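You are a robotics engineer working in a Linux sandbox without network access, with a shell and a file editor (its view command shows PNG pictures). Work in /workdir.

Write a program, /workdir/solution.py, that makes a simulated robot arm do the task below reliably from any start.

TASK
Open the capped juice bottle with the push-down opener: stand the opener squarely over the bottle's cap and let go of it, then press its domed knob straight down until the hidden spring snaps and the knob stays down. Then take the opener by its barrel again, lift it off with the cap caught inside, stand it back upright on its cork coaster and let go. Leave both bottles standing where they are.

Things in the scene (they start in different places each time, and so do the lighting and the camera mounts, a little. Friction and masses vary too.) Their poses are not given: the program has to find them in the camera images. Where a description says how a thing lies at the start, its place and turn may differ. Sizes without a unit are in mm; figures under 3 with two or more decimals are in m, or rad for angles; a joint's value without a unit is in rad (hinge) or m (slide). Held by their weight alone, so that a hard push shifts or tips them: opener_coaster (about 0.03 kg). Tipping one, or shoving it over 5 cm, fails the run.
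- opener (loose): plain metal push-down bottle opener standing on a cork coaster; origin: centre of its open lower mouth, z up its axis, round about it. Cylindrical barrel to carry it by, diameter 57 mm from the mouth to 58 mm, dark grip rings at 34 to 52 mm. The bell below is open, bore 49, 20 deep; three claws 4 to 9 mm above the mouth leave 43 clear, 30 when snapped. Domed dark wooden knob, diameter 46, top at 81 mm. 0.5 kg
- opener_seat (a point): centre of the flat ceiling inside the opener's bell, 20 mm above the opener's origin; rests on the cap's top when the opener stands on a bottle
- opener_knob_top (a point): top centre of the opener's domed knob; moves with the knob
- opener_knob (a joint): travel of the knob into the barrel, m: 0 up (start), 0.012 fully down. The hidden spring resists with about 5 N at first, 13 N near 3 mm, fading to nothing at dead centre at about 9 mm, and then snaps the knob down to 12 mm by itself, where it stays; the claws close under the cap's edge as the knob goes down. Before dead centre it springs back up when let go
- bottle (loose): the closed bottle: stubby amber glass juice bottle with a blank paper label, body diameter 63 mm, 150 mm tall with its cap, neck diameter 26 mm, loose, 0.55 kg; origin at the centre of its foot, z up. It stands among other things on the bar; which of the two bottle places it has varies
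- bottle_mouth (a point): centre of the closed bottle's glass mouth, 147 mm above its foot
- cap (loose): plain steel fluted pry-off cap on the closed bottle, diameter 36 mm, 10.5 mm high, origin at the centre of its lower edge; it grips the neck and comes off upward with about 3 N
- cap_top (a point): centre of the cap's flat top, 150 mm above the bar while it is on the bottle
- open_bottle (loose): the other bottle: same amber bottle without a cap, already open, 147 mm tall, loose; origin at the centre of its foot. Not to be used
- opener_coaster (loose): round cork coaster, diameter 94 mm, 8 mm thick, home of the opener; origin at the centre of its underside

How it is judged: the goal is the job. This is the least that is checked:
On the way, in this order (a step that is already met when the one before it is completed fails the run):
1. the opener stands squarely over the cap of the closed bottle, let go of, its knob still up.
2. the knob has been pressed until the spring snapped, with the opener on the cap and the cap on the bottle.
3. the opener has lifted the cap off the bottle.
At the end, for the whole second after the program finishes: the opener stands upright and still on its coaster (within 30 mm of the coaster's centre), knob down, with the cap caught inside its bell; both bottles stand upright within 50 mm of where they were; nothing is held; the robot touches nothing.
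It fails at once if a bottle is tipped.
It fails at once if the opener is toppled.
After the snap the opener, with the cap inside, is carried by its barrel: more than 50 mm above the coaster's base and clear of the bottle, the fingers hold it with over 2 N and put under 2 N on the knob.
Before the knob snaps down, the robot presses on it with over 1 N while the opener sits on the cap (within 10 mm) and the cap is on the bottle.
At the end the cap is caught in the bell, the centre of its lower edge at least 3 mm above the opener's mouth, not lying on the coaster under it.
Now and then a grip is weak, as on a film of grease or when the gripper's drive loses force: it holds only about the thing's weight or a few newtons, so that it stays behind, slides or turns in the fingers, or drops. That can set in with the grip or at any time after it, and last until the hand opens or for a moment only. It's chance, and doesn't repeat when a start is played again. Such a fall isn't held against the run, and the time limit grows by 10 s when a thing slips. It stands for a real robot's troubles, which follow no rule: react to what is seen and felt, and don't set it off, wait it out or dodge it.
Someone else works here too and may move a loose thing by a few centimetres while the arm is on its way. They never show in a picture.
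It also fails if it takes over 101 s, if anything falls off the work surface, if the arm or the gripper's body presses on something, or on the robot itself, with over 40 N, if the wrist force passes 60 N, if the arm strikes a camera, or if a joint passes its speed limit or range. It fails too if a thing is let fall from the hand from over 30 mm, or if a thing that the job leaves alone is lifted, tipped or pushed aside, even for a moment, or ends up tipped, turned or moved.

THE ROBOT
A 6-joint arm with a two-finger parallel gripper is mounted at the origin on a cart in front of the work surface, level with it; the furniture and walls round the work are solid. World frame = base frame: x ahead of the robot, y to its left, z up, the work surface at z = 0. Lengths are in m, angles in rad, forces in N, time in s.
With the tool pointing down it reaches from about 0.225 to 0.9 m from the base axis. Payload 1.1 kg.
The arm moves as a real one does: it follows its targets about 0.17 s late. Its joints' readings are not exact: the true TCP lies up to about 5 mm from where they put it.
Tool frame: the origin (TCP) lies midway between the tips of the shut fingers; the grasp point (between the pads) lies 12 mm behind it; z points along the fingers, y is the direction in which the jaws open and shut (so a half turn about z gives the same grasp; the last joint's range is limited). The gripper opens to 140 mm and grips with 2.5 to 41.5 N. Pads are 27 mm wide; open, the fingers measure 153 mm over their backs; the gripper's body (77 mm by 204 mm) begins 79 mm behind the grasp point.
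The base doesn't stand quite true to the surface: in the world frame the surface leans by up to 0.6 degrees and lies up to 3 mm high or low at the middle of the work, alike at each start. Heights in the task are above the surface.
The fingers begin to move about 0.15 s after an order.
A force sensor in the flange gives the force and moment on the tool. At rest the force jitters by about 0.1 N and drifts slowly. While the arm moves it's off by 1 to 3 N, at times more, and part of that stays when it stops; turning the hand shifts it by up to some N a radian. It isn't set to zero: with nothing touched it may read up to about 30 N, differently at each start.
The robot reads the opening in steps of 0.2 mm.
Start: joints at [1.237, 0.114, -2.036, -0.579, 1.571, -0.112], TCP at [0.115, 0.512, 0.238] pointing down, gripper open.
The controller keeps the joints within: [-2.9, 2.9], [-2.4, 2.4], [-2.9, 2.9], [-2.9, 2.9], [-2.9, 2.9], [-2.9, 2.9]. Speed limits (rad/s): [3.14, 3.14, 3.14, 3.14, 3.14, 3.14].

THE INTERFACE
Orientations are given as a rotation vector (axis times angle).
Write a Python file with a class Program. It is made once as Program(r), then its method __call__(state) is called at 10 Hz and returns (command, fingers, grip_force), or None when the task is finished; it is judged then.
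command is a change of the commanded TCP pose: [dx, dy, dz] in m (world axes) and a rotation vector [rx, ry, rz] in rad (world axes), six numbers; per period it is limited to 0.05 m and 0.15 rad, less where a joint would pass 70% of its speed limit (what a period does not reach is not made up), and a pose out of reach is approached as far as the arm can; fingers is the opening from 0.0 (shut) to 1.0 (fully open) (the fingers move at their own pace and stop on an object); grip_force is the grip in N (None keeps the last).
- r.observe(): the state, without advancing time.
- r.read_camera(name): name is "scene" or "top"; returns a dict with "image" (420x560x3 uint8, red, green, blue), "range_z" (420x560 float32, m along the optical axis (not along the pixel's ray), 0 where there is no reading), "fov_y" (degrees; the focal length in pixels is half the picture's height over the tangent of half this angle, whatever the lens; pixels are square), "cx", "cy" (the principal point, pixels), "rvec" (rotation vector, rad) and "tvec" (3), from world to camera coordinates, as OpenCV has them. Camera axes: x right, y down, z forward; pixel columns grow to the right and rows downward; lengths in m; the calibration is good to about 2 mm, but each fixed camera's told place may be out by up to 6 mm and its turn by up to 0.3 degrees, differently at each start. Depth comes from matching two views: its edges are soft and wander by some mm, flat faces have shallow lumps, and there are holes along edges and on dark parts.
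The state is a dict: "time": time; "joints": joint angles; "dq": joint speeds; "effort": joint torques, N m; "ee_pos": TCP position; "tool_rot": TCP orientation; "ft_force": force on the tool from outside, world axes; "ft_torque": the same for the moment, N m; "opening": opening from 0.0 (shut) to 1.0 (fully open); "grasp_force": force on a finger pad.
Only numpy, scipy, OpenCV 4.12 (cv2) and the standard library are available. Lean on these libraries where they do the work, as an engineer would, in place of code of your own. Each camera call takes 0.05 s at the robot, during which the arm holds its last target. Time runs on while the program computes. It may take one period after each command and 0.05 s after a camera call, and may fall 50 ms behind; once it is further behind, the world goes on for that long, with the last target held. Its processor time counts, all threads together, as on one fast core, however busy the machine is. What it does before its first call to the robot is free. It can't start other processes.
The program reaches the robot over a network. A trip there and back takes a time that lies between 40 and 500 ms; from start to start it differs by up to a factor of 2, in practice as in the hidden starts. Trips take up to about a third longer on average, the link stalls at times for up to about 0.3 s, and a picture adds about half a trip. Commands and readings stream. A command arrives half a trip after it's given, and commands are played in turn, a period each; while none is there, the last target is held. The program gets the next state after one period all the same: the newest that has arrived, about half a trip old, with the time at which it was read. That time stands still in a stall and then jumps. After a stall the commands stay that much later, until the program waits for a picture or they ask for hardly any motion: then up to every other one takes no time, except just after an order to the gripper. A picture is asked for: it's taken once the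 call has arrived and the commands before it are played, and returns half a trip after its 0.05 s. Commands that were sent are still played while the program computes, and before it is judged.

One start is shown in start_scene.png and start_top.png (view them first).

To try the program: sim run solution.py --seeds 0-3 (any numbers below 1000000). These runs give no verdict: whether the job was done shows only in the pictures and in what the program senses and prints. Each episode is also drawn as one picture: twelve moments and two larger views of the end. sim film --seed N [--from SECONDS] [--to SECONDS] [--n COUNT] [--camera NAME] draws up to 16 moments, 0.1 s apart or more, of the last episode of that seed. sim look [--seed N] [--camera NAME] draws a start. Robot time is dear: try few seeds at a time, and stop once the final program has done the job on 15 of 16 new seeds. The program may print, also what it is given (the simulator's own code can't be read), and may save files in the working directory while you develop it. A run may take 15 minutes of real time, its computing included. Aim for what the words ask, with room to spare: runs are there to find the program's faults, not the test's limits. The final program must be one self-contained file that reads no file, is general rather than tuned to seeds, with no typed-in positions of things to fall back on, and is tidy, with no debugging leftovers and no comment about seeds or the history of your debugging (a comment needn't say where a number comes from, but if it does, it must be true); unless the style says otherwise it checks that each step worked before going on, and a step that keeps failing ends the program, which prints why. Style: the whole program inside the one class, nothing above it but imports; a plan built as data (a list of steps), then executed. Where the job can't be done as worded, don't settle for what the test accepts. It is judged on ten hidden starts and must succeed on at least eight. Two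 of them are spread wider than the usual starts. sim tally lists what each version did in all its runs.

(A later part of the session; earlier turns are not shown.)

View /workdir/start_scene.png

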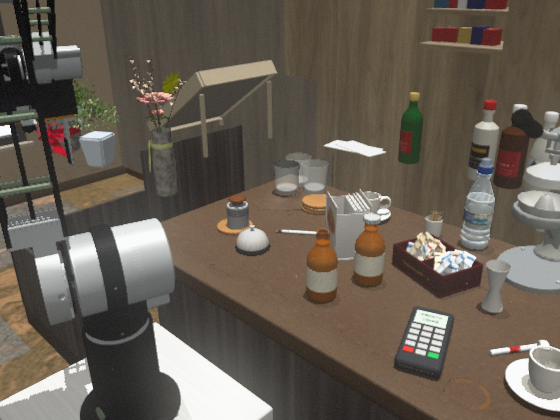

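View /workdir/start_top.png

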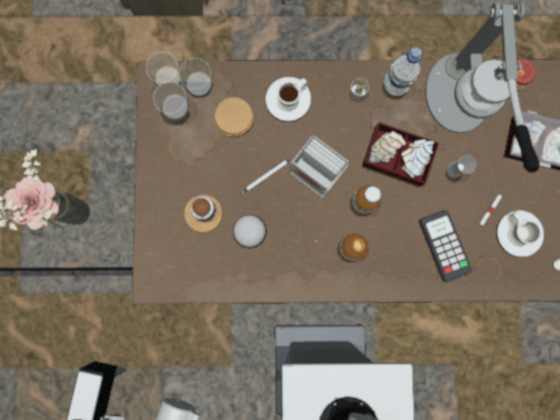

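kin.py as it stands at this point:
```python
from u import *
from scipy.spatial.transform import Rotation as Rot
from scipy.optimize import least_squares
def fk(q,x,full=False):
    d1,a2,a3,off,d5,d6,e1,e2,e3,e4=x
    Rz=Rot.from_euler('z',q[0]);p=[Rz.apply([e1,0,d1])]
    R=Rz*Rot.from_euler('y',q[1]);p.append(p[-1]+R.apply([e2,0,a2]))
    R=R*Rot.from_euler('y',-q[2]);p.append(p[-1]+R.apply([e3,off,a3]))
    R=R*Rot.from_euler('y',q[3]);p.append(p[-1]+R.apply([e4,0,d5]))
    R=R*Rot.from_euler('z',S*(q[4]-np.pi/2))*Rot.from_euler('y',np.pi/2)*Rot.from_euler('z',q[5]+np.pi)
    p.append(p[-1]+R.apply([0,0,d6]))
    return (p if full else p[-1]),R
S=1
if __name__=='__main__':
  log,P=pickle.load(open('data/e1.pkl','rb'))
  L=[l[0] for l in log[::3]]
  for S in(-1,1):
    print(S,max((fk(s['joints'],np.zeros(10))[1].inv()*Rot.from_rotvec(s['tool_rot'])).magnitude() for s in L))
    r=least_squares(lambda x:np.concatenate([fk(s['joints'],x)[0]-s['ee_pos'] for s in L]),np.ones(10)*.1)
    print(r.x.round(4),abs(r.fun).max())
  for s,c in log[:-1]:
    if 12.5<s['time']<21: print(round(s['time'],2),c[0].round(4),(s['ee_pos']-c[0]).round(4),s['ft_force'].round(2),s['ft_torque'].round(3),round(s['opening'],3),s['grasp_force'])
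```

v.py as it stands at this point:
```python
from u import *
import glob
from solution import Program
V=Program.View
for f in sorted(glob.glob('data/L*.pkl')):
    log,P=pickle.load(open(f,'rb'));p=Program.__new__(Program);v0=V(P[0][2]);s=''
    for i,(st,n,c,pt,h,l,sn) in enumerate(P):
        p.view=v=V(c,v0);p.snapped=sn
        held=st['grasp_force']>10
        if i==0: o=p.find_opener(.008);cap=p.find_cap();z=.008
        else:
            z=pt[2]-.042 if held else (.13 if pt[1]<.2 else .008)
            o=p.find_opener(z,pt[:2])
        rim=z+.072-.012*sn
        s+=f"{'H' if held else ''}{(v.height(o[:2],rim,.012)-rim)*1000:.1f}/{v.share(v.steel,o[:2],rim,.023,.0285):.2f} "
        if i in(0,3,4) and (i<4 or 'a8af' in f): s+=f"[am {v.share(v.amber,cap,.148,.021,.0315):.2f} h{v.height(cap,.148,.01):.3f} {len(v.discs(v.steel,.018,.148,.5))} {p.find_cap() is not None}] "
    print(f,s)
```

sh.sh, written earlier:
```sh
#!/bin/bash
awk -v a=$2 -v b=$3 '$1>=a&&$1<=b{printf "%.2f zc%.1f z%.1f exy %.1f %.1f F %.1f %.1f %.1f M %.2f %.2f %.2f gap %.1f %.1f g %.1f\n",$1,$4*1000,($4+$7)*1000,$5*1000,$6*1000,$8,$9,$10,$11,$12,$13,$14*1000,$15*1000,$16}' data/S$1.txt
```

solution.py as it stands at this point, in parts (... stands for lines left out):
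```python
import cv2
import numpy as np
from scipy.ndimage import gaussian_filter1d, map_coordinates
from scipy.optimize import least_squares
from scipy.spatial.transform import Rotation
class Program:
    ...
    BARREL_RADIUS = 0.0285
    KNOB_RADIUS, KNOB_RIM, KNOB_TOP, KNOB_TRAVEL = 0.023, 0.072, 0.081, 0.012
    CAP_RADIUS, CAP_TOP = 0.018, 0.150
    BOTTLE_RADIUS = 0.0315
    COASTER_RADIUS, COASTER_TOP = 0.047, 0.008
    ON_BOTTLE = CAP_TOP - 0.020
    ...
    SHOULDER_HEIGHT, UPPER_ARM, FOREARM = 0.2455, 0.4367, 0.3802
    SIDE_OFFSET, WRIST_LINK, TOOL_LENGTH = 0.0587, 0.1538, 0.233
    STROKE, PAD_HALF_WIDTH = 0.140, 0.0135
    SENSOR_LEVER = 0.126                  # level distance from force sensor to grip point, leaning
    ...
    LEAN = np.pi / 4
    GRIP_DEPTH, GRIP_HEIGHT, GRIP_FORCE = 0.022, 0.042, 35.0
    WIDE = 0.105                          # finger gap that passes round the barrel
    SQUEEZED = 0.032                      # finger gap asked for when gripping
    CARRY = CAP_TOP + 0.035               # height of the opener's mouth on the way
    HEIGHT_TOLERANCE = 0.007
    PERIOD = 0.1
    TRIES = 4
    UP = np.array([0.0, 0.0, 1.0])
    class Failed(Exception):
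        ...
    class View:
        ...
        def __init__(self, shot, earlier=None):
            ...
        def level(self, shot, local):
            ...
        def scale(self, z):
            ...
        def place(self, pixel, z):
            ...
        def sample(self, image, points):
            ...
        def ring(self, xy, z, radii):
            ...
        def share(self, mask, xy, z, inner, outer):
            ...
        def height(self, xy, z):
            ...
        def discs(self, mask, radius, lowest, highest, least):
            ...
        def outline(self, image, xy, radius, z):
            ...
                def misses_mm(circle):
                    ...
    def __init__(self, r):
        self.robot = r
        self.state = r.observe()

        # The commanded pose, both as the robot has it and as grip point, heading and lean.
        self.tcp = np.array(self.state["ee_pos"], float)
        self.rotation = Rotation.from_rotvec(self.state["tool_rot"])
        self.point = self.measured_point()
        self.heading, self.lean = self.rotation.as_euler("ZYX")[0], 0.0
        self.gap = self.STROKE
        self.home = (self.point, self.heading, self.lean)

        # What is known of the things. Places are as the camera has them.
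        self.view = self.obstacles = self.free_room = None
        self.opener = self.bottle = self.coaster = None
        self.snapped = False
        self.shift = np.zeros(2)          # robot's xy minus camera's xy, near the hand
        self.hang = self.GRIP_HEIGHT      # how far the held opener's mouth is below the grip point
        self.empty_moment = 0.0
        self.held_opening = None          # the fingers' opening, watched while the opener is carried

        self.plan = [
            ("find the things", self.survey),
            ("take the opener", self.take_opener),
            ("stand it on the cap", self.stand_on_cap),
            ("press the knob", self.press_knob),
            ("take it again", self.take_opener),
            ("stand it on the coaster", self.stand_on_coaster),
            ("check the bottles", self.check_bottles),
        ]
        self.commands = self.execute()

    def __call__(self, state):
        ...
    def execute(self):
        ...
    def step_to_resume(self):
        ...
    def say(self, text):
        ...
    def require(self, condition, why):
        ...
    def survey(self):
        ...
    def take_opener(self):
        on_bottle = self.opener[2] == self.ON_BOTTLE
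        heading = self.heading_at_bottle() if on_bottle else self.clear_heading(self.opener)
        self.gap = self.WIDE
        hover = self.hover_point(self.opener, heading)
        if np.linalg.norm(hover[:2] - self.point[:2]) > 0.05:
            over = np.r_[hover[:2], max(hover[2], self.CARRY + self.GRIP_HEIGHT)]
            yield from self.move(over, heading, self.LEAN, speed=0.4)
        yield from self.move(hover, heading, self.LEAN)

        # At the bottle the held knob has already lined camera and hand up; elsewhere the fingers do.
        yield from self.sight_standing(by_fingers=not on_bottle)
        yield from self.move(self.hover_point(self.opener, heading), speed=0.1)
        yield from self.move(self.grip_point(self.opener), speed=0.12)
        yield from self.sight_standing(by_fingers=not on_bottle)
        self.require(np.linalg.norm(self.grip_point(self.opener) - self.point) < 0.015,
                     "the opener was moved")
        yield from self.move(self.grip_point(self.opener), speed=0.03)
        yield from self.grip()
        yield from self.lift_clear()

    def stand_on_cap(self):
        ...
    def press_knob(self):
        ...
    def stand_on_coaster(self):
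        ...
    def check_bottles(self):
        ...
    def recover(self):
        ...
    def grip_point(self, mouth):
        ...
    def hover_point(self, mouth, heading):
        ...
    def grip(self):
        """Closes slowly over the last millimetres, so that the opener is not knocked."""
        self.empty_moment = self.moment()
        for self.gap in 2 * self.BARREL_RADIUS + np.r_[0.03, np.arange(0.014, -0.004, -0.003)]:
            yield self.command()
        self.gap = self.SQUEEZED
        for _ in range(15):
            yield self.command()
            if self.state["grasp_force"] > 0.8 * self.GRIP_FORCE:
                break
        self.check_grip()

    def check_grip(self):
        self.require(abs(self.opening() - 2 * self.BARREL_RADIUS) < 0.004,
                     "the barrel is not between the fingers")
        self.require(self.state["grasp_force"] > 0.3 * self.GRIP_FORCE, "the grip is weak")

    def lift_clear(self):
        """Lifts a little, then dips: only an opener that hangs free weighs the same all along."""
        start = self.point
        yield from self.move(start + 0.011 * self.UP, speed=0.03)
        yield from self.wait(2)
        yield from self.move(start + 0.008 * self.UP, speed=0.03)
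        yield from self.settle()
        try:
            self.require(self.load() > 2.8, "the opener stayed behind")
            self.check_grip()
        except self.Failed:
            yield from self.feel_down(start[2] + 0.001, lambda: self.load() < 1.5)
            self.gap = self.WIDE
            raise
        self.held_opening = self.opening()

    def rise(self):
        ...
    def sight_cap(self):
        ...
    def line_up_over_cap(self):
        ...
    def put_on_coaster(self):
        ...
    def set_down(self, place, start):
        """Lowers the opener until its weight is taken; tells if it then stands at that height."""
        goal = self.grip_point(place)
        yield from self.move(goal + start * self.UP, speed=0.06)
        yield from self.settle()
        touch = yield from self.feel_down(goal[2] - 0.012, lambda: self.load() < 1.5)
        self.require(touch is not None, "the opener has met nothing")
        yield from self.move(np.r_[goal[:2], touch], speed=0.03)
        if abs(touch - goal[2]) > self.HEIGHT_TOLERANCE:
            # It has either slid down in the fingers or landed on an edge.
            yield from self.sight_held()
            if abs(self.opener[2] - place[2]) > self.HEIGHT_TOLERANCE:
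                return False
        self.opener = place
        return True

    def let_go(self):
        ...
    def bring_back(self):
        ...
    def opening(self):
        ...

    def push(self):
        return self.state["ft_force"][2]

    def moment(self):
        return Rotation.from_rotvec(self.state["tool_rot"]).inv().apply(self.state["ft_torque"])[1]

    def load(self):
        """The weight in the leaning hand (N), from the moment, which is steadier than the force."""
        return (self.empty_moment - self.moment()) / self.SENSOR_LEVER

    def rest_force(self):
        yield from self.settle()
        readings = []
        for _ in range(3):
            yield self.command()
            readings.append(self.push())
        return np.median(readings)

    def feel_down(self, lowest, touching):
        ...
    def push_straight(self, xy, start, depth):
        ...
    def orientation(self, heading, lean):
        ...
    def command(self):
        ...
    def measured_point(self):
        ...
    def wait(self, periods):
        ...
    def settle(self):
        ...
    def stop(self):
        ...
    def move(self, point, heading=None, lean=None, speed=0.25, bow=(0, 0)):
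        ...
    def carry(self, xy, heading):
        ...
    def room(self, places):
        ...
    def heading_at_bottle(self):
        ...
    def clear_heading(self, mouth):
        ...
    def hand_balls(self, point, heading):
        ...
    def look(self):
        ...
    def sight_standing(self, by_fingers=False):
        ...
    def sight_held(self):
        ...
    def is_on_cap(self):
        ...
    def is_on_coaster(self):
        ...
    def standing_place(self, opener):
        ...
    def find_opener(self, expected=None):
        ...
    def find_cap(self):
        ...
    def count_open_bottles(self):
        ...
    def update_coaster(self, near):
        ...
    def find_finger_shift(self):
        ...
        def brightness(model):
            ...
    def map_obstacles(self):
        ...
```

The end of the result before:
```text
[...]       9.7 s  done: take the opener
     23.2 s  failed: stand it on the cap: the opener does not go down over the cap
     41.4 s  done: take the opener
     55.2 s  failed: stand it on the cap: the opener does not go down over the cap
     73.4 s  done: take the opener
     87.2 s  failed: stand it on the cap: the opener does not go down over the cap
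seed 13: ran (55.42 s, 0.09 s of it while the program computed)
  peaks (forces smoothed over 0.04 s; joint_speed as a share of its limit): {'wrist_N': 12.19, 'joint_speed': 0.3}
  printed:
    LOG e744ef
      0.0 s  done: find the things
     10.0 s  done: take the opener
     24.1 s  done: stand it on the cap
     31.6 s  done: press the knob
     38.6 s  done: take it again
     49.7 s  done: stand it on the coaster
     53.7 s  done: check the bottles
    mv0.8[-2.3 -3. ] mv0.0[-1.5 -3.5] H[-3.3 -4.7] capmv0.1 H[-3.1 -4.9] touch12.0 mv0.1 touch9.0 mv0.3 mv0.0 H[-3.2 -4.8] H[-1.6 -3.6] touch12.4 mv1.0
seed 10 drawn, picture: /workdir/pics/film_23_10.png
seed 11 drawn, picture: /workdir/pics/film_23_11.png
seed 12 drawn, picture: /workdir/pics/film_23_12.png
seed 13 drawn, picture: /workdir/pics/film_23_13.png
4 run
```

```bash
cd /workdir; ./sh.sh 32d8c3 5 23.3 | awk 'NR%2==0'; sim film --seed 12 --from 13 --to 23 --n 8
```

```text
5.33 zc118.0 z119.6 exy -0.9 7.5 F 6.8 21.6 -5.1 M -0.92 0.70 -0.47 gap 105.0 105.1 g 0.0
5.54 zc107.0 z118.7 exy -3.7 4.1 F 7.0 21.9 -5.3 M -0.95 0.72 -0.50 gap 105.0 105.1 g 0.0
5.73 zc87.9 z117.9 exy -7.8 3.5 F 6.8 21.7 -5.6 M -0.97 0.70 -0.50 gap 105.0 105.1 g 0.0
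5.94 zc65.9 z106.3 exy -10.9 4.3 F 7.5 21.9 -4.9 M -0.93 0.72 -0.50 gap 105.0 105.1 g 0.0
6.14 zc46.9 z86.5 exy -11.4 3.5 F 6.1 20.8 -3.9 M -0.92 0.72 -0.49 gap 105.0 105.1 g 0.0
6.34 zc35.9 z65.0 exy -8.4 2.6 F 7.3 21.6 -5.3 M -0.92 0.72 -0.49 gap 105.0 105.1 g 0.0
6.54 zc34.4 z46.8 exy -3.6 1.1 F 6.5 21.5 -5.5 M -0.91 0.72 -0.48 gap 105.0 105.1 g 0.0
6.74 zc34.4 z36.7 exy -0.7 0.2 F 7.4 21.8 -4.4 M -0.92 0.73 -0.50 gap 105.0 105.1 g 0.0
6.94 zc34.4 z35.1 exy 0.0 0.1 F 7.4 21.6 -4.6 M -0.91 0.73 -0.50 gap 105.0 105.1 g 0.0
7.38 zc34.4 z34.7 exy 0.0 0.0 F 7.3 21.6 -4.5 M -0.91 0.72 -0.49 gap 71.0 105.1 g 0.0
7.58 zc34.4 z34.7 exy 0.2 0.2 F 7.2 21.4 -5.0 M -0.90 0.71 -0.50 gap 65.0 104.1 g 0.0
7.77 zc34.4 z34.7 exy 0.2 0.2 F 7.2 21.3 -4.9 M -0.92 0.72 -0.51 gap 59.0 74.9 g 0.0
7.98 zc34.4 z34.7 exy 0.2 0.2 F 7.2 21.3 -4.8 M -0.90 0.73 -0.49 gap 53.0 64.2 g 0.0
8.18 zc34.4 z34.6 exy 0.2 0.2 F 7.9 22.3 -5.1 M -0.71 0.64 -0.32 gap 32.0 58.2 g 0.8
8.37 zc37.2 z34.7 exy 0.2 0.3 F 6.2 20.6 -4.0 M -1.01 0.75 -0.63 gap 32.0 56.5 g 34.9
8.57 zc42.7 z34.7 exy 0.2 0.3 F 6.0 20.9 -3.3 M -0.94 0.64 -0.55 gap 32.0 56.5 g 34.9
8.77 zc45.4 z35.1 exy -0.5 -0.2 F 7.2 21.7 -10.5 M -0.71 1.36 -0.51 gap 32.0 56.5 g 34.9
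8.97 zc45.4 z41.6 exy -0.2 0.0 F 7.2 21.7 -10.2 M -0.74 1.30 -0.49 gap 32.0 56.5 g 34.9
9.18 zc42.4 z45.2 exy 0.1 0.2 F 7.6 21.3 -9.9 M -0.71 1.32 -0.48 gap 32.0 56.5 g 34.9
9.37 zc42.4 z45.3 exy 0.1 0.1 F 7.2 21.5 -10.2 M -0.72 1.32 -0.50 gap 32.0 56.5 g 34.9
9.58 zc42.4 z42.8 exy -0.2 -0.4 F 7.5 21.3 -10.0 M -0.69 1.34 -0.50 gap 32.0 56.5 g 34.9
9.78 zc53.8 z42.4 exy -0.2 -0.3 F 7.3 21.4 -10.0 M -0.70 1.31 -0.48 gap 32.0 56.5 g 34.9
9.98 zc84.7 z42.9 exy 0.1 0.0 F 7.2 21.5 -10.2 M -0.69 1.33 -0.49 gap 32.0 56.5 g 34.9
10.18 zc126.9 z55.6 exy 0.2 0.3 F 7.3 21.3 -10.9 M -0.71 1.36 -0.49 gap 32.0 56.5 g 34.9
10.38 zc169.2 z86.9 exy 0.4 0.6 F 7.2 21.4 -10.3 M -0.69 1.36 -0.51 gap 32.0 56.5 g 34.9
10.58 zc200.1 z128.3 exy 0.4 0.5 F 7.7 21.3 -11.1 M -0.74 1.30 -0.48 gap 32.0 56.5 g 34.9
10.78 zc211.4 z169.3 exy 0.0 -0.1 F 7.7 20.6 -10.3 M -0.75 1.29 -0.49 gap 32.0 56.5 g 34.9
10.98 zc211.4 z199.7 exy 0.8 6.1 F 8.2 21.7 -8.5 M -0.75 1.26 -0.50 gap 32.0 56.5 g 34.9
11.18 zc211.4 z210.4 exy 2.6 24.1 F 7.2 20.8 -10.6 M -0.73 1.27 -0.48 gap 32.0 56.5 g 34.9
11.38 zc211.4 z211.1 exy 4.4 47.0 F 6.3 23.1 -10.5 M -0.68 1.31 -0.45 gap 32.0 56.5 g 34.9
11.58 zc211.4 z211.3 exy 5.1 66.3 F 6.8 22.5 -8.6 M -0.66 1.30 -0.42 gap 32.0 56.5 g 34.9
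11.78 zc211.4 z211.6 exy 4.2 83.5 F 6.7 22.3 -10.5 M -0.56 1.29 -0.38 gap 32.0 56.5 g 34.9
11.97 zc211.4 z211.8 exy 1.4 94.9 F 7.8 21.6 -10.1 M -0.50 1.27 -0.31 gap 32.0 56.5 g 34.9
12.18 zc211.4 z212.0 exy -2.4 98.6 F 6.6 21.6 -10.6 M -0.38 1.22 -0.21 gap 32.0 56.5 g 34.9
12.38 zc211.4 z212.3 exy -6.4 100.2 F 7.9 21.2 -11.0 M -0.32 1.16 -0.11 gap 32.0 56.5 g 34.9
12.58 zc211.4 z212.4 exy -9.7 92.0 F 6.8 24.6 -9.1 M -0.21 1.09 -0.01 gap 32.0 56.5 g 34.9
12.78 zc211.4 z212.4 exy -11.7 80.7 F 7.0 22.2 -9.5 M -0.13 1.01 0.11 gap 32.0 56.5 g 34.9
12.97 zc211.4 z212.4 exy -11.9 66.7 F 8.3 21.4 -10.8 M -0.06 0.92 0.21 gap 32.0 56.5 g 34.9
13.18 zc211.4 z212.4 exy -9.6 46.4 F 7.6 21.0 -11.0 M -0.00 0.84 0.29 gap 32.0 56.5 g 34.9
13.37 zc211.4 z212.1 exy -6.7 26.5 F 8.5 21.6 -10.2 M -0.00 0.77 0.35 gap 32.0 56.5 g 34.9
13.58 zc211.4 z211.9 exy -2.1 7.3 F 8.8 20.8 -10.4 M 0.06 0.73 0.38 gap 32.0 56.5 g 34.9
13.78 zc211.4 z211.6 exy -0.3 1.1 F 7.7 20.9 -10.2 M 0.07 0.71 0.41 gap 32.0 56.5 g 34.9
14.23 zc211.4 z211.6 exy -8.7 4.9 F 7.8 21.4 -9.7 M 0.08 0.71 0.42 gap 32.0 56.5 g 34.9
14.43 zc211.4 z211.3 exy -30.2 16.0 F 7.1 21.3 -10.3 M 0.14 0.76 0.37 gap 32.0 56.5 g 34.9
14.62 zc211.4 z211.6 exy -44.7 24.1 F 7.3 21.9 -10.2 M 0.11 0.72 0.39 gap 32.0 56.5 g 34.9
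14.83 zc211.4 z211.4 exy -39.1 21.2 F 7.8 21.5 -9.3 M 0.11 0.70 0.40 gap 32.0 56.5 g 34.9
15.03 zc210.3 z211.3 exy -17.8 9.7 F 8.0 19.8 -11.3 M 0.07 0.67 0.43 gap 32.0 56.5 g 34.9
15.23 zc202.5 z211.3 exy -3.6 2.0 F 7.7 20.8 -10.5 M 0.07 0.66 0.45 gap 32.0 56.5 g 34.9
15.43 zc192.8 z210.2 exy 0.0 0.5 F 7.4 21.5 -10.2 M 0.06 0.71 0.41 gap 32.0 56.5 g 34.9
15.63 zc188.4 z202.8 exy 0.7 0.6 F 7.5 20.9 -9.5 M 0.10 0.72 0.40 gap 32.0 56.5 g 34.9
15.83 zc188.4 z193.0 exy 0.1 0.3 F 7.0 20.5 -10.3 M 0.13 0.72 0.39 gap 32.0 56.5 g 34.9
16.03 zc188.4 z188.9 exy 0.0 0.2 F 7.5 21.1 -9.8 M 0.12 0.70 0.41 gap 32.0 56.5 g 34.9
16.49 zc186.4 z188.7 exy 0.5 -0.1 F 7.5 21.1 -9.5 M 0.12 0.70 0.41 gap 32.0 56.5 g 34.9
16.69 zc186.4 z188.2 exy 0.4 -0.1 F 7.8 20.6 -9.1 M 0.11 0.68 0.40 gap 32.0 56.5 g 34.9
16.88 zc186.7 z186.7 exy 0.0 -0.2 F 7.5 20.7 -9.7 M 0.14 0.70 0.39 gap 32.0 56.5 g 34.9
17.07 zc189.1 z186.6 exy 0.1 -0.2 F 7.7 20.9 -9.5 M 0.12 0.70 0.40 gap 32.0 56.5 g 34.9
17.53 zc202.9 z186.6 exy 0.1 0.0 F 7.8 20.9 -9.6 M 0.12 0.70 0.39 gap 32.0 56.5 g 34.9
17.73 zc211.4 z190.0 exy -1.0 -0.1 F 7.3 20.1 -11.4 M 0.14 0.74 0.39 gap 32.0 56.5 g 34.9
17.93 zc211.4 z203.7 exy 0.1 0.2 F 7.6 20.5 -8.7 M 0.06 0.71 0.41 gap 32.0 56.5 g 34.9
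18.13 zc211.4 z211.3 exy 0.3 0.3 F 7.6 20.7 -10.4 M 0.06 0.72 0.39 gap 32.0 56.5 g 34.9
18.33 zc211.4 z211.2 exy 3.3 1.2 F 7.7 21.0 -10.5 M 0.09 0.72 0.40 gap 32.0 56.5 g 34.9
18.77 zc211.4 z211.5 exy 26.2 4.6 F 7.6 21.0 -10.4 M 0.10 0.72 0.40 gap 32.0 56.5 g 34.9
18.97 zc211.4 z211.9 exy 48.6 -5.6 F 9.3 21.7 -9.6 M 0.12 0.68 0.44 gap 32.0 56.5 g 34.9
19.18 zc211.4 z211.8 exy 42.7 -30.0 F 8.0 20.8 -10.1 M 0.04 0.71 0.40 gap 32.0 56.5 g 34.9
19.38 zc211.4 z211.9 exy 22.0 -32.2 F 7.7 19.4 -9.7 M 0.08 0.76 0.33 gap 32.0 56.5 g 34.9
19.57 zc211.4 z211.9 exy 6.0 -13.1 F 7.4 20.2 -9.5 M 0.14 0.76 0.35 gap 32.0 56.5 g 34.9
19.77 zc211.4 z211.6 exy 0.3 -1.4 F 8.1 20.3 -10.1 M 0.15 0.73 0.37 gap 32.0 56.5 g 34.9
19.97 zc211.4 z211.5 exy -2.3 1.0 F 7.9 20.7 -9.8 M 0.13 0.72 0.38 gap 32.0 56.5 g 34.9
20.41 zc211.4 z211.7 exy -18.8 9.8 F 7.7 20.7 -9.8 M 0.10 0.73 0.39 gap 32.0 56.5 g 34.9
20.61 zc211.4 z211.7 exy -40.1 21.7 F 7.0 21.2 -10.3 M 0.12 0.76 0.37 gap 32.0 56.5 g 34.9
20.81 zc211.4 z211.6 exy -45.1 24.1 F 7.2 20.5 -10.7 M 0.09 0.74 0.38 gap 32.0 56.5 g 34.9
21.01 zc211.4 z211.3 exy -29.5 15.6 F 8.3 22.0 -9.7 M 0.09 0.67 0.43 gap 32.0 56.5 g 34.9
21.21 zc207.1 z211.2 exy -9.0 4.8 F 7.5 20.7 -9.6 M 0.07 0.65 0.45 gap 32.0 56.5 g 34.9
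21.41 zc197.4 z211.2 exy -1.1 0.7 F 7.6 21.6 -9.6 M 0.07 0.66 0.43 gap 32.0 56.5 g 34.9
21.59 zc189.6 z208.6 exy 0.9 0.6 F 7.4 20.4 -9.7 M 0.06 0.67 0.42 gap 32.0 56.5 g 34.9
21.81 zc188.4 z197.9 exy 0.3 0.4 F 7.6 20.6 -9.4 M 0.11 0.70 0.40 gap 32.0 56.5 g 34.9
22.00 zc188.4 z190.4 exy 0.0 0.2 F 7.5 21.2 -9.2 M 0.14 0.70 0.40 gap 32.0 56.5 g 34.9
22.21 zc187.4 z188.8 exy 0.3 0.4 F 7.7 21.0 -9.6 M 0.12 0.71 0.40 gap 32.0 56.5 g 34.9
22.67 zc186.4 z188.6 exy 0.4 0.5 F 7.7 21.1 -9.9 M 0.10 0.71 0.38 gap 32.0 56.5 g 34.9
22.87 zc186.4 z187.4 exy 0.2 0.3 F 8.1 20.9 -9.8 M 0.10 0.71 0.40 gap 32.0 56.5 g 34.9
23.05 zc186.8 z186.6 exy 0.0 0.2 F 7.4 20.9 -9.6 M 0.12 0.69 0.40 gap 32.0 56.5 g 34.9
picture: /workdir/pics/part_0_12.png
```

```bash
cd /workdir; cat > v.py <<'E'
import numpy as np,glob
from scipy.spatial.transform import Rotation as Rot
from kin import fk
X=[0.2455,0.4367,0.3802,0.0587,0.1538,0.233,0,0,0,0]
for f in sorted(glob.glob('data/S*.txt')):
    D=np.loadtxt(f);b=D[:2,10:13].mean(0);R=Rot.concatenate([fk(q,X)[1] for q in D[:,16:22]])
    m=R.inv().apply(D[:,10:13]-b)[:,1];lean=abs(R.apply([0,0,1])[:,2]+.707)<.005
    still=np.linalg.norm(D[:,4:7],axis=1)<.0006
    print(f,b.round(2),[np.median(m[lean&still&side&g]).round(2) for g in(D[:,15]<.1,D[:,15]>30) for side in(D[:,2]>.25,D[:,2]<.25) if (lean&still&side&g).any()], 'maxq',abs(D[:,16:22]).max(0).round(2))
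E
python3 v.py
cat > p2.py <<'E'
exec(open('ed.py').read())
rep("        self.empty_moment = 0.0\n","")
rep("        self.empty_moment = self.moment()\n","")
rep('''        yield from self.grip()
        yield from self.lift_clear()''','''        empty = self.load()
        yield from self.grip()
        yield from self.lift_clear(empty)''')
rep("def lift_clear(self):","def lift_clear(self, empty):")
rep("self.load() > 2.8","self.load() - empty > 2.8")
rep("start[2] + 0.001, lambda: self.load() < 1.5","start[2] + 0.001, lambda: self.load() - empty < 1.5")
rep("        touch = yield from self.feel_down(goal[2] - 0.012, lambda: self.load() < 1.5)","        hanging = self.load()\n        touch = yield from self.feel_down(goal[2] - 0.012, lambda: hanging - self.load() > 3.0)")
method('moment','')
method('load','''
    def load(self):
        """The weight in the leaning hand (N), from the moment, which is steadier than the force.

        Its zero is unknown and shifts as the hand turns: only changes at one heading count.
        """
        return -self.rotation.inv().apply(self.state["ft_torque"])[1] / self.SENSOR_LEVER
''')
open('solution.py','w').write(s)
E
python3 p2.py
cat > f1.txt <<'E'

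_Dev=Program
class Program(_Dev):
    """fault injection: weak drive, chosen by a counter file"""
    CASES=__CASES__
    def __init__(s,r):
        super().__init__(r); s._case=None; s._t=None; s._over=False
        k=0
        while True:
            try: _os.close(_os.open('data/case%d'%k,_os.O_CREAT|_os.O_EXCL)); break
            except FileExistsError: k+=1
        s._case=s.CASES[k%len(s.CASES)]; print('CASE',s._case)
    def _fault(s,c):
        cond,force,dur=s._case; p=s.point; held=s.held_opening is not None; sq=s.gap==s.SQUEEZED
        if s._t is None and eval(cond): s._t=s.state['time']; s.say('INJECT')
        if s._t is not None and not s._over:
            if s.gap>=s.WIDE or s.state['time']-s._t>dur: s._over=True
            elif force==0: return c[0],.5,c[2]
            else: return c[0],c[1],force
        return c
E
cat > inj.sh <<'E'
#!/bin/bash
rm -f data/case*; python3 -c "
import sys;open('f.txt','w').write(open('f1.txt').read().replace('__CASES__',sys.argv[1]))" "$2"; ./mk.sh f.txt; sim run dev.py --seeds $1
E
chmod +x inj.sh
./inj.sh 12-15 '[("sq and s.snapped",2.5,99),("held and not s.snapped and p[1]<.27",2.5,99),("held and s.snapped and p[1]>.22",0,99),("held and not s.snapped and p[1]<.2 and p[2]<.2",2.5,99)]'
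```

```text
data/S28881a.txt [-0.15  0.17 -0.01] [np.float64(-0.56), np.float64(-0.8), np.float64(-0.54), np.float64(-0.89)] maxq [1.24 0.79 2.49 1.78 1.57 1.81]
data/S2c6b42.txt [ 0.   -0.1  -0.05] [np.float64(-0.55), np.float64(-0.5), np.float64(-0.58), np.float64(-1.12)] maxq [1.24 0.87 2.25 1.47 1.57 1.78]
data/S30694a.txt [-1.   -0.23  0.74] [np.float64(-1.98), np.float64(-2.06), np.float64(-2.66)] maxq [1.24 0.74 2.36 1.24 1.57 2.04]
data/S32d8c3.txt [-1.01  0.11 -0.77] [np.float64(-0.6), np.float64(-1.2), np.float64(-1.23)] maxq [1.24 0.84 2.39 1.55 1.57 1.75]
data/S40b163.txt [-1.07 -0.36  0.75] [np.float64(-0.7), np.float64(-0.58), np.float64(-0.78), np.float64(-1.21)] maxq [1.24 0.83 2.38 1.56 1.57 1.82]
data/S43e878.txt [-0.13 -0.06  0.12] [np.float64(-0.48), np.float64(-0.53), np.float64(-1.11), np.float64(-1.18)] maxq [1.24 0.85 2.43 1.57 1.57 1.77]
data/S4da6d5.txt [ 0.15  0.32 -0.08] [np.float64(0.01), np.float64(-0.17), np.float64(-0.04), np.float64(-0.79)] maxq [1.24 0.93 2.46 1.66 1.57 1.86]
data/S519968.txt [-0.17  0.04 -0.15] [np.float64(-0.73), np.float64(-0.84), np.float64(-0.7), np.float64(-0.79)] maxq [1.24 0.94 2.31 1.44 1.57 1.77]
data/Sa314eb.txt [-0.32 -0.09  0.04] [np.float64(-0.55), np.float64(-0.62), np.float64(-0.58), np.float64(-1.26)] maxq [1.24 0.98 2.33 1.83 1.57 1.8 ]
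data/Sa8af3b.txt [0.55 0.18 0.25] [np.float64(-0.55), np.float64(-0.48), np.float64(-0.59), np.float64(-1.13)] maxq [1.24 0.94 2.26 1.47 1.57 1.83]
data/Sa90835.txt [ 0.42 -0.5  -0.17] [np.float64(-1.21), np.float64(-0.8), np.float64(-1.19), np.float64(-1.45)] maxq [1.24 0.89 2.36 1.46 1.57 1.82]
data/Sc501b2.txt [ 0.01  0.58 -0.2 ] [np.float64(-0.52), np.float64(-0.61), np.float64(-0.56), np.float64(-1.23)] maxq [1.24 0.9  2.32 1.46 1.57 1.8 ]
data/Se744ef.txt [-0.27  0.07 -0.34] [np.float64(-1.18), np.float64(-1.67), np.float64(-1.97)] maxq [1.24 0.84 2.38 1.56 1.57 1.77]
seed 12: ran (61.77 s, 0.06 s of it while the program computed)
  peaks (forces smoothed over 0.04 s; joint_speed as a share of its limit): {'wrist_N': 11.12, 'joint_speed': 0.3}
  printed:
    LOG f4db50
    CASE ('sq and s.snapped', 2.5, 99)
      0.0 s  done: find the things
      9.7 s  done: take the opener
     22.7 s  done: stand it on the cap
     29.7 s  done: press the knob
     34.8 s  INJECT
     36.3 s  failed: take it again: the grip is weak
     44.5 s  done: take it again
     56.5 s  done: stand it on the coaster
     60.2 s  done: check the bottles
    mv0.3[ 0.7 -7. ] mv0.1[ 0.7 -6.7] H[-0.1 -7.1] capmv0.1 H[-0.4 -6.7] touch12.4 mv0.1 touch9.4 mv0.8 mv0.0 H[ 0.2 -6.4] mv0.6 mv0.1 H[-0.5 -6.4] H[ 1.2 -7.2] touch12.0 mv0.7
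seed 13: ran (74.42 s, 0.07 s of it while the program computed)
  peaks (forces smoothed over 0.04 s; joint_speed as a share of its limit): {'wrist_N': 11.29, 'joint_speed': 0.3}
  printed:
    LOG 7c6805
    CASE ('held and not s.snapped and p[1]<.27', 2.5, 99)
      0.0 s  done: find the things
     10.0 s  done: take the opener
     12.1 s  INJECT
     13.7 s  failed: stand it on the cap: the grip is weak
     30.1 s  done: take the opener
     43.1 s  done: stand it on the cap
     50.6 s  done: press the knob
     57.6 s  done: take it again
     68.7 s  done: stand it on the coaster
     72.7 s  done: check the bottles
    mv0.8[-2.3 -3. ] mv0.0[-1.5 -3.5] H[-3.1 -5.2] H[-3.1 -4.6] H[-1.4 -3.6] touch12.5 mv1.0[-1.3 -2.7] mv0.0[-2.  -3.2] H[-3.6 -4.4] capmv0.0 H[-3.3 -4.5] touch11.8 mv0.4 touch9.1 mv0.3 mv0.0 H[-3.3 -4.4] H[-1.4 -3.7] touch14.7 mv0.8
seed 14: ran (51.78 s, 0.07 s of it while the program computed)
  peaks (forces smoothed over 0.04 s; joint_speed as a share of its limit): {'wrist_N': 11.83, 'joint_speed': 0.3}
  printed:
    LOG db6143
    CASE ('held and s.snapped and p[1]>.22', 0, 99)
      0.0 s  done: find the things
     10.2 s  done: take the opener
     24.0 s  done: stand it on the cap
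     31.6 s  done: press the knob
     38.9 s  done: take it again
     41.4 s  INJECT
     41.8 s  failed: stand it on the coaster: the opener has slipped
     42.9 s  could not bring the opener back: the opener is not in the hand
     50.1 s  giving up: no upright opener in sight
    mv0.4[ 7. -9.] mv0.1[ 6.2 -8.2] H[ 2.6 -9.2] capmv0.0 H[ 2.2 -9.4] touch11.4 mv0.3 touch8.8 mv0.7 mv0.1 H[ 2.7 -9.1]
seed 15: ran (58.6 s, 0.08 s of it while the program computed)
  peaks (forces smoothed over 0.04 s; joint_speed as a share of its limit): {'wrist_N': 10.9, 'joint_speed': 0.3}
  printed:
    LOG 3fa177
    CASE ('held and not s.snapped and p[1]<.2 and p[2]<.2', 2.5, 99)
      0.0 s  done: find the things
     10.6 s  done: take the opener
     19.0 s  INJECT
     25.1 s  done: stand it on the cap
     32.6 s  done: press the knob
     40.0 s  done: take it again
     52.7 s  done: stand it on the coaster
     56.9 s  done: check the bottles
    mv0.5[ 3.7 -5.3] mv0.1[ 4.6 -5.7] H[ 0.5 -6.8] capmv0.0 H[-0.  -7.1] touch13.0 mv1.4 touch9.1 mv0.6 mv0.0 H[ 0.  -7.3] H[ 4.4 -5.7] touch12.8 mv1.0
seed 12 drawn, picture: /workdir/pics/film_27_12.png
seed 13 drawn, picture: /workdir/pics/film_27_13.png
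seed 14 drawn, picture: /workdir/pics/film_27_14.png
seed 15 drawn, picture: /workdir/pics/film_27_15.png
4 run
```

```bash
cd /workdir; sim film --seed 14 --from 41.4 --to 42.9 --n 16
```

View /workdir/pics/film_27_14.png

```text
picture: /workdir/pics/part_1_14.png
```

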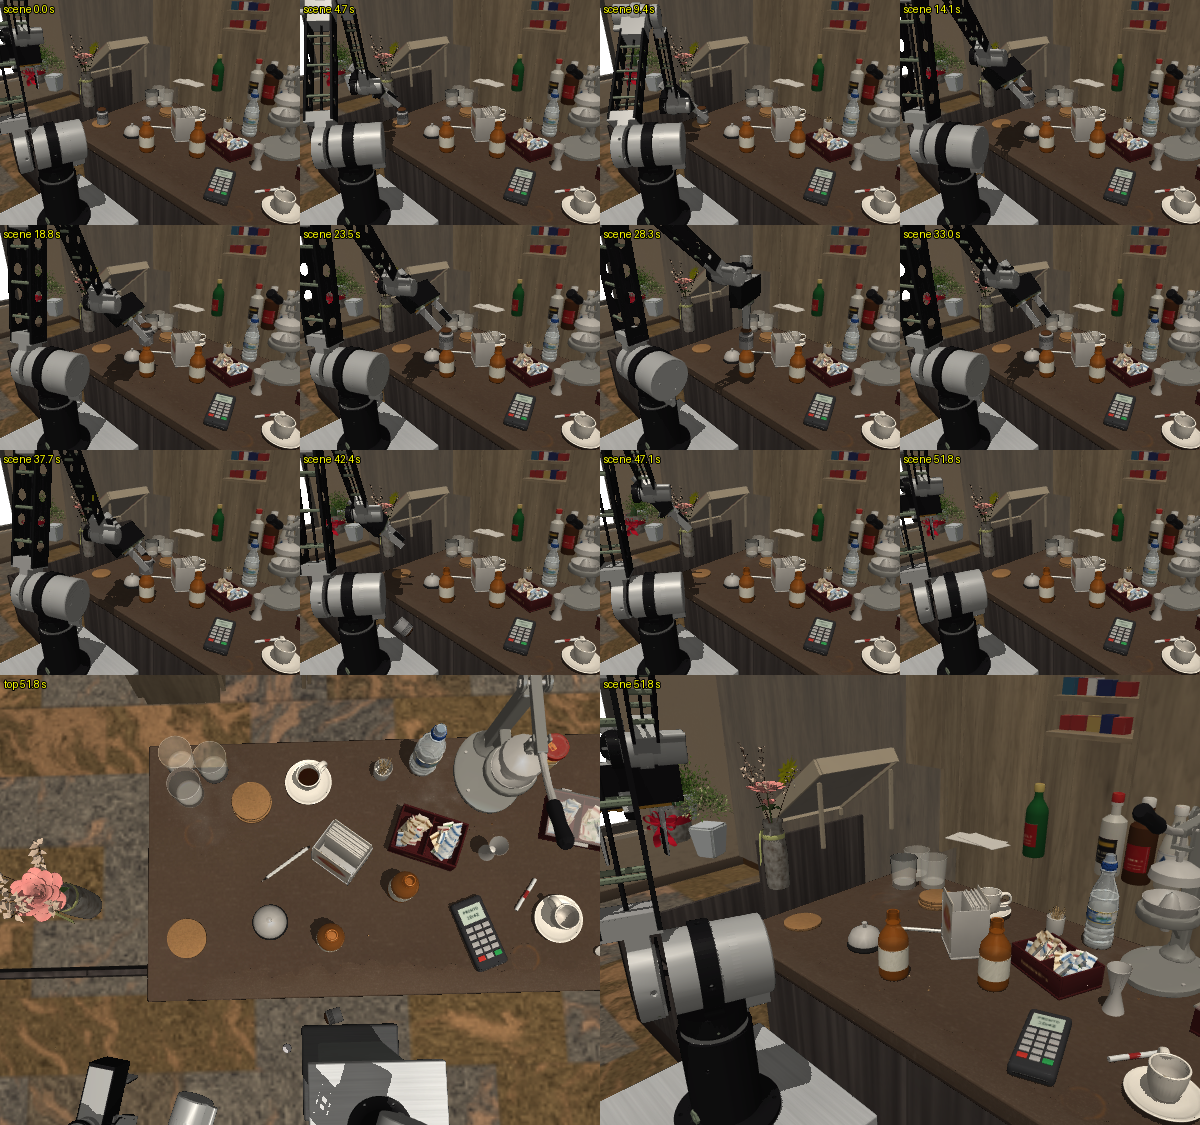

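View /workdir/pics/part_1_14.png

```bash
cd /workdir; awk '$1>41&&$1<42.2{print $1,$2+$5,$3+$6,$4+$7,$15,$16}' data/Sdb6143.txt
```

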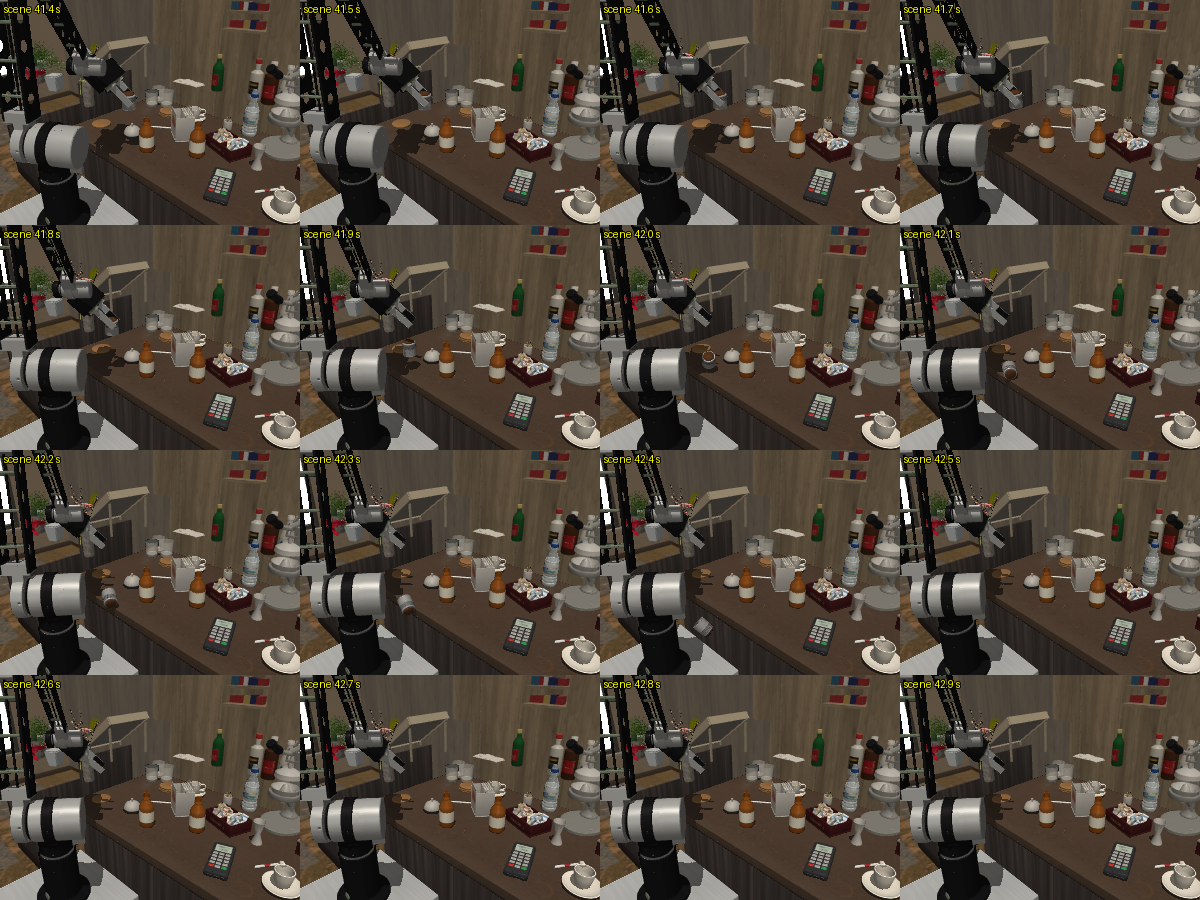

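```text
41.0833 0.4307 0.0989 0.2119 0.0563 34.9025
41.1917 0.4229 0.1101 0.2118 0.0563 34.9022
41.2917 0.4149 0.1228 0.2119 0.0563 34.9014
41.3917 0.4066 0.1376 0.212 0.0563 34.9027
41.4917 0.3981 0.154 0.2117 0.0563 34.9008
41.5917 0.3899 0.1717 0.2113 0.0563 34.9008
41.6917 0.3838 0.1912 0.212 0.0563 34.9002
41.7917 0.3799 0.2118 0.213 0.0611 0.0000
41.8917 0.3778 0.2335 0.2139 0.0689 0.0000
41.9833 0.3774 0.2533 0.2141 0.0699 0.0000
42.1000 0.3796 0.2786 0.2139 0.0700 0.0000
42.1917 0.3831 0.2972 0.2135 0.0700 0.0000
```

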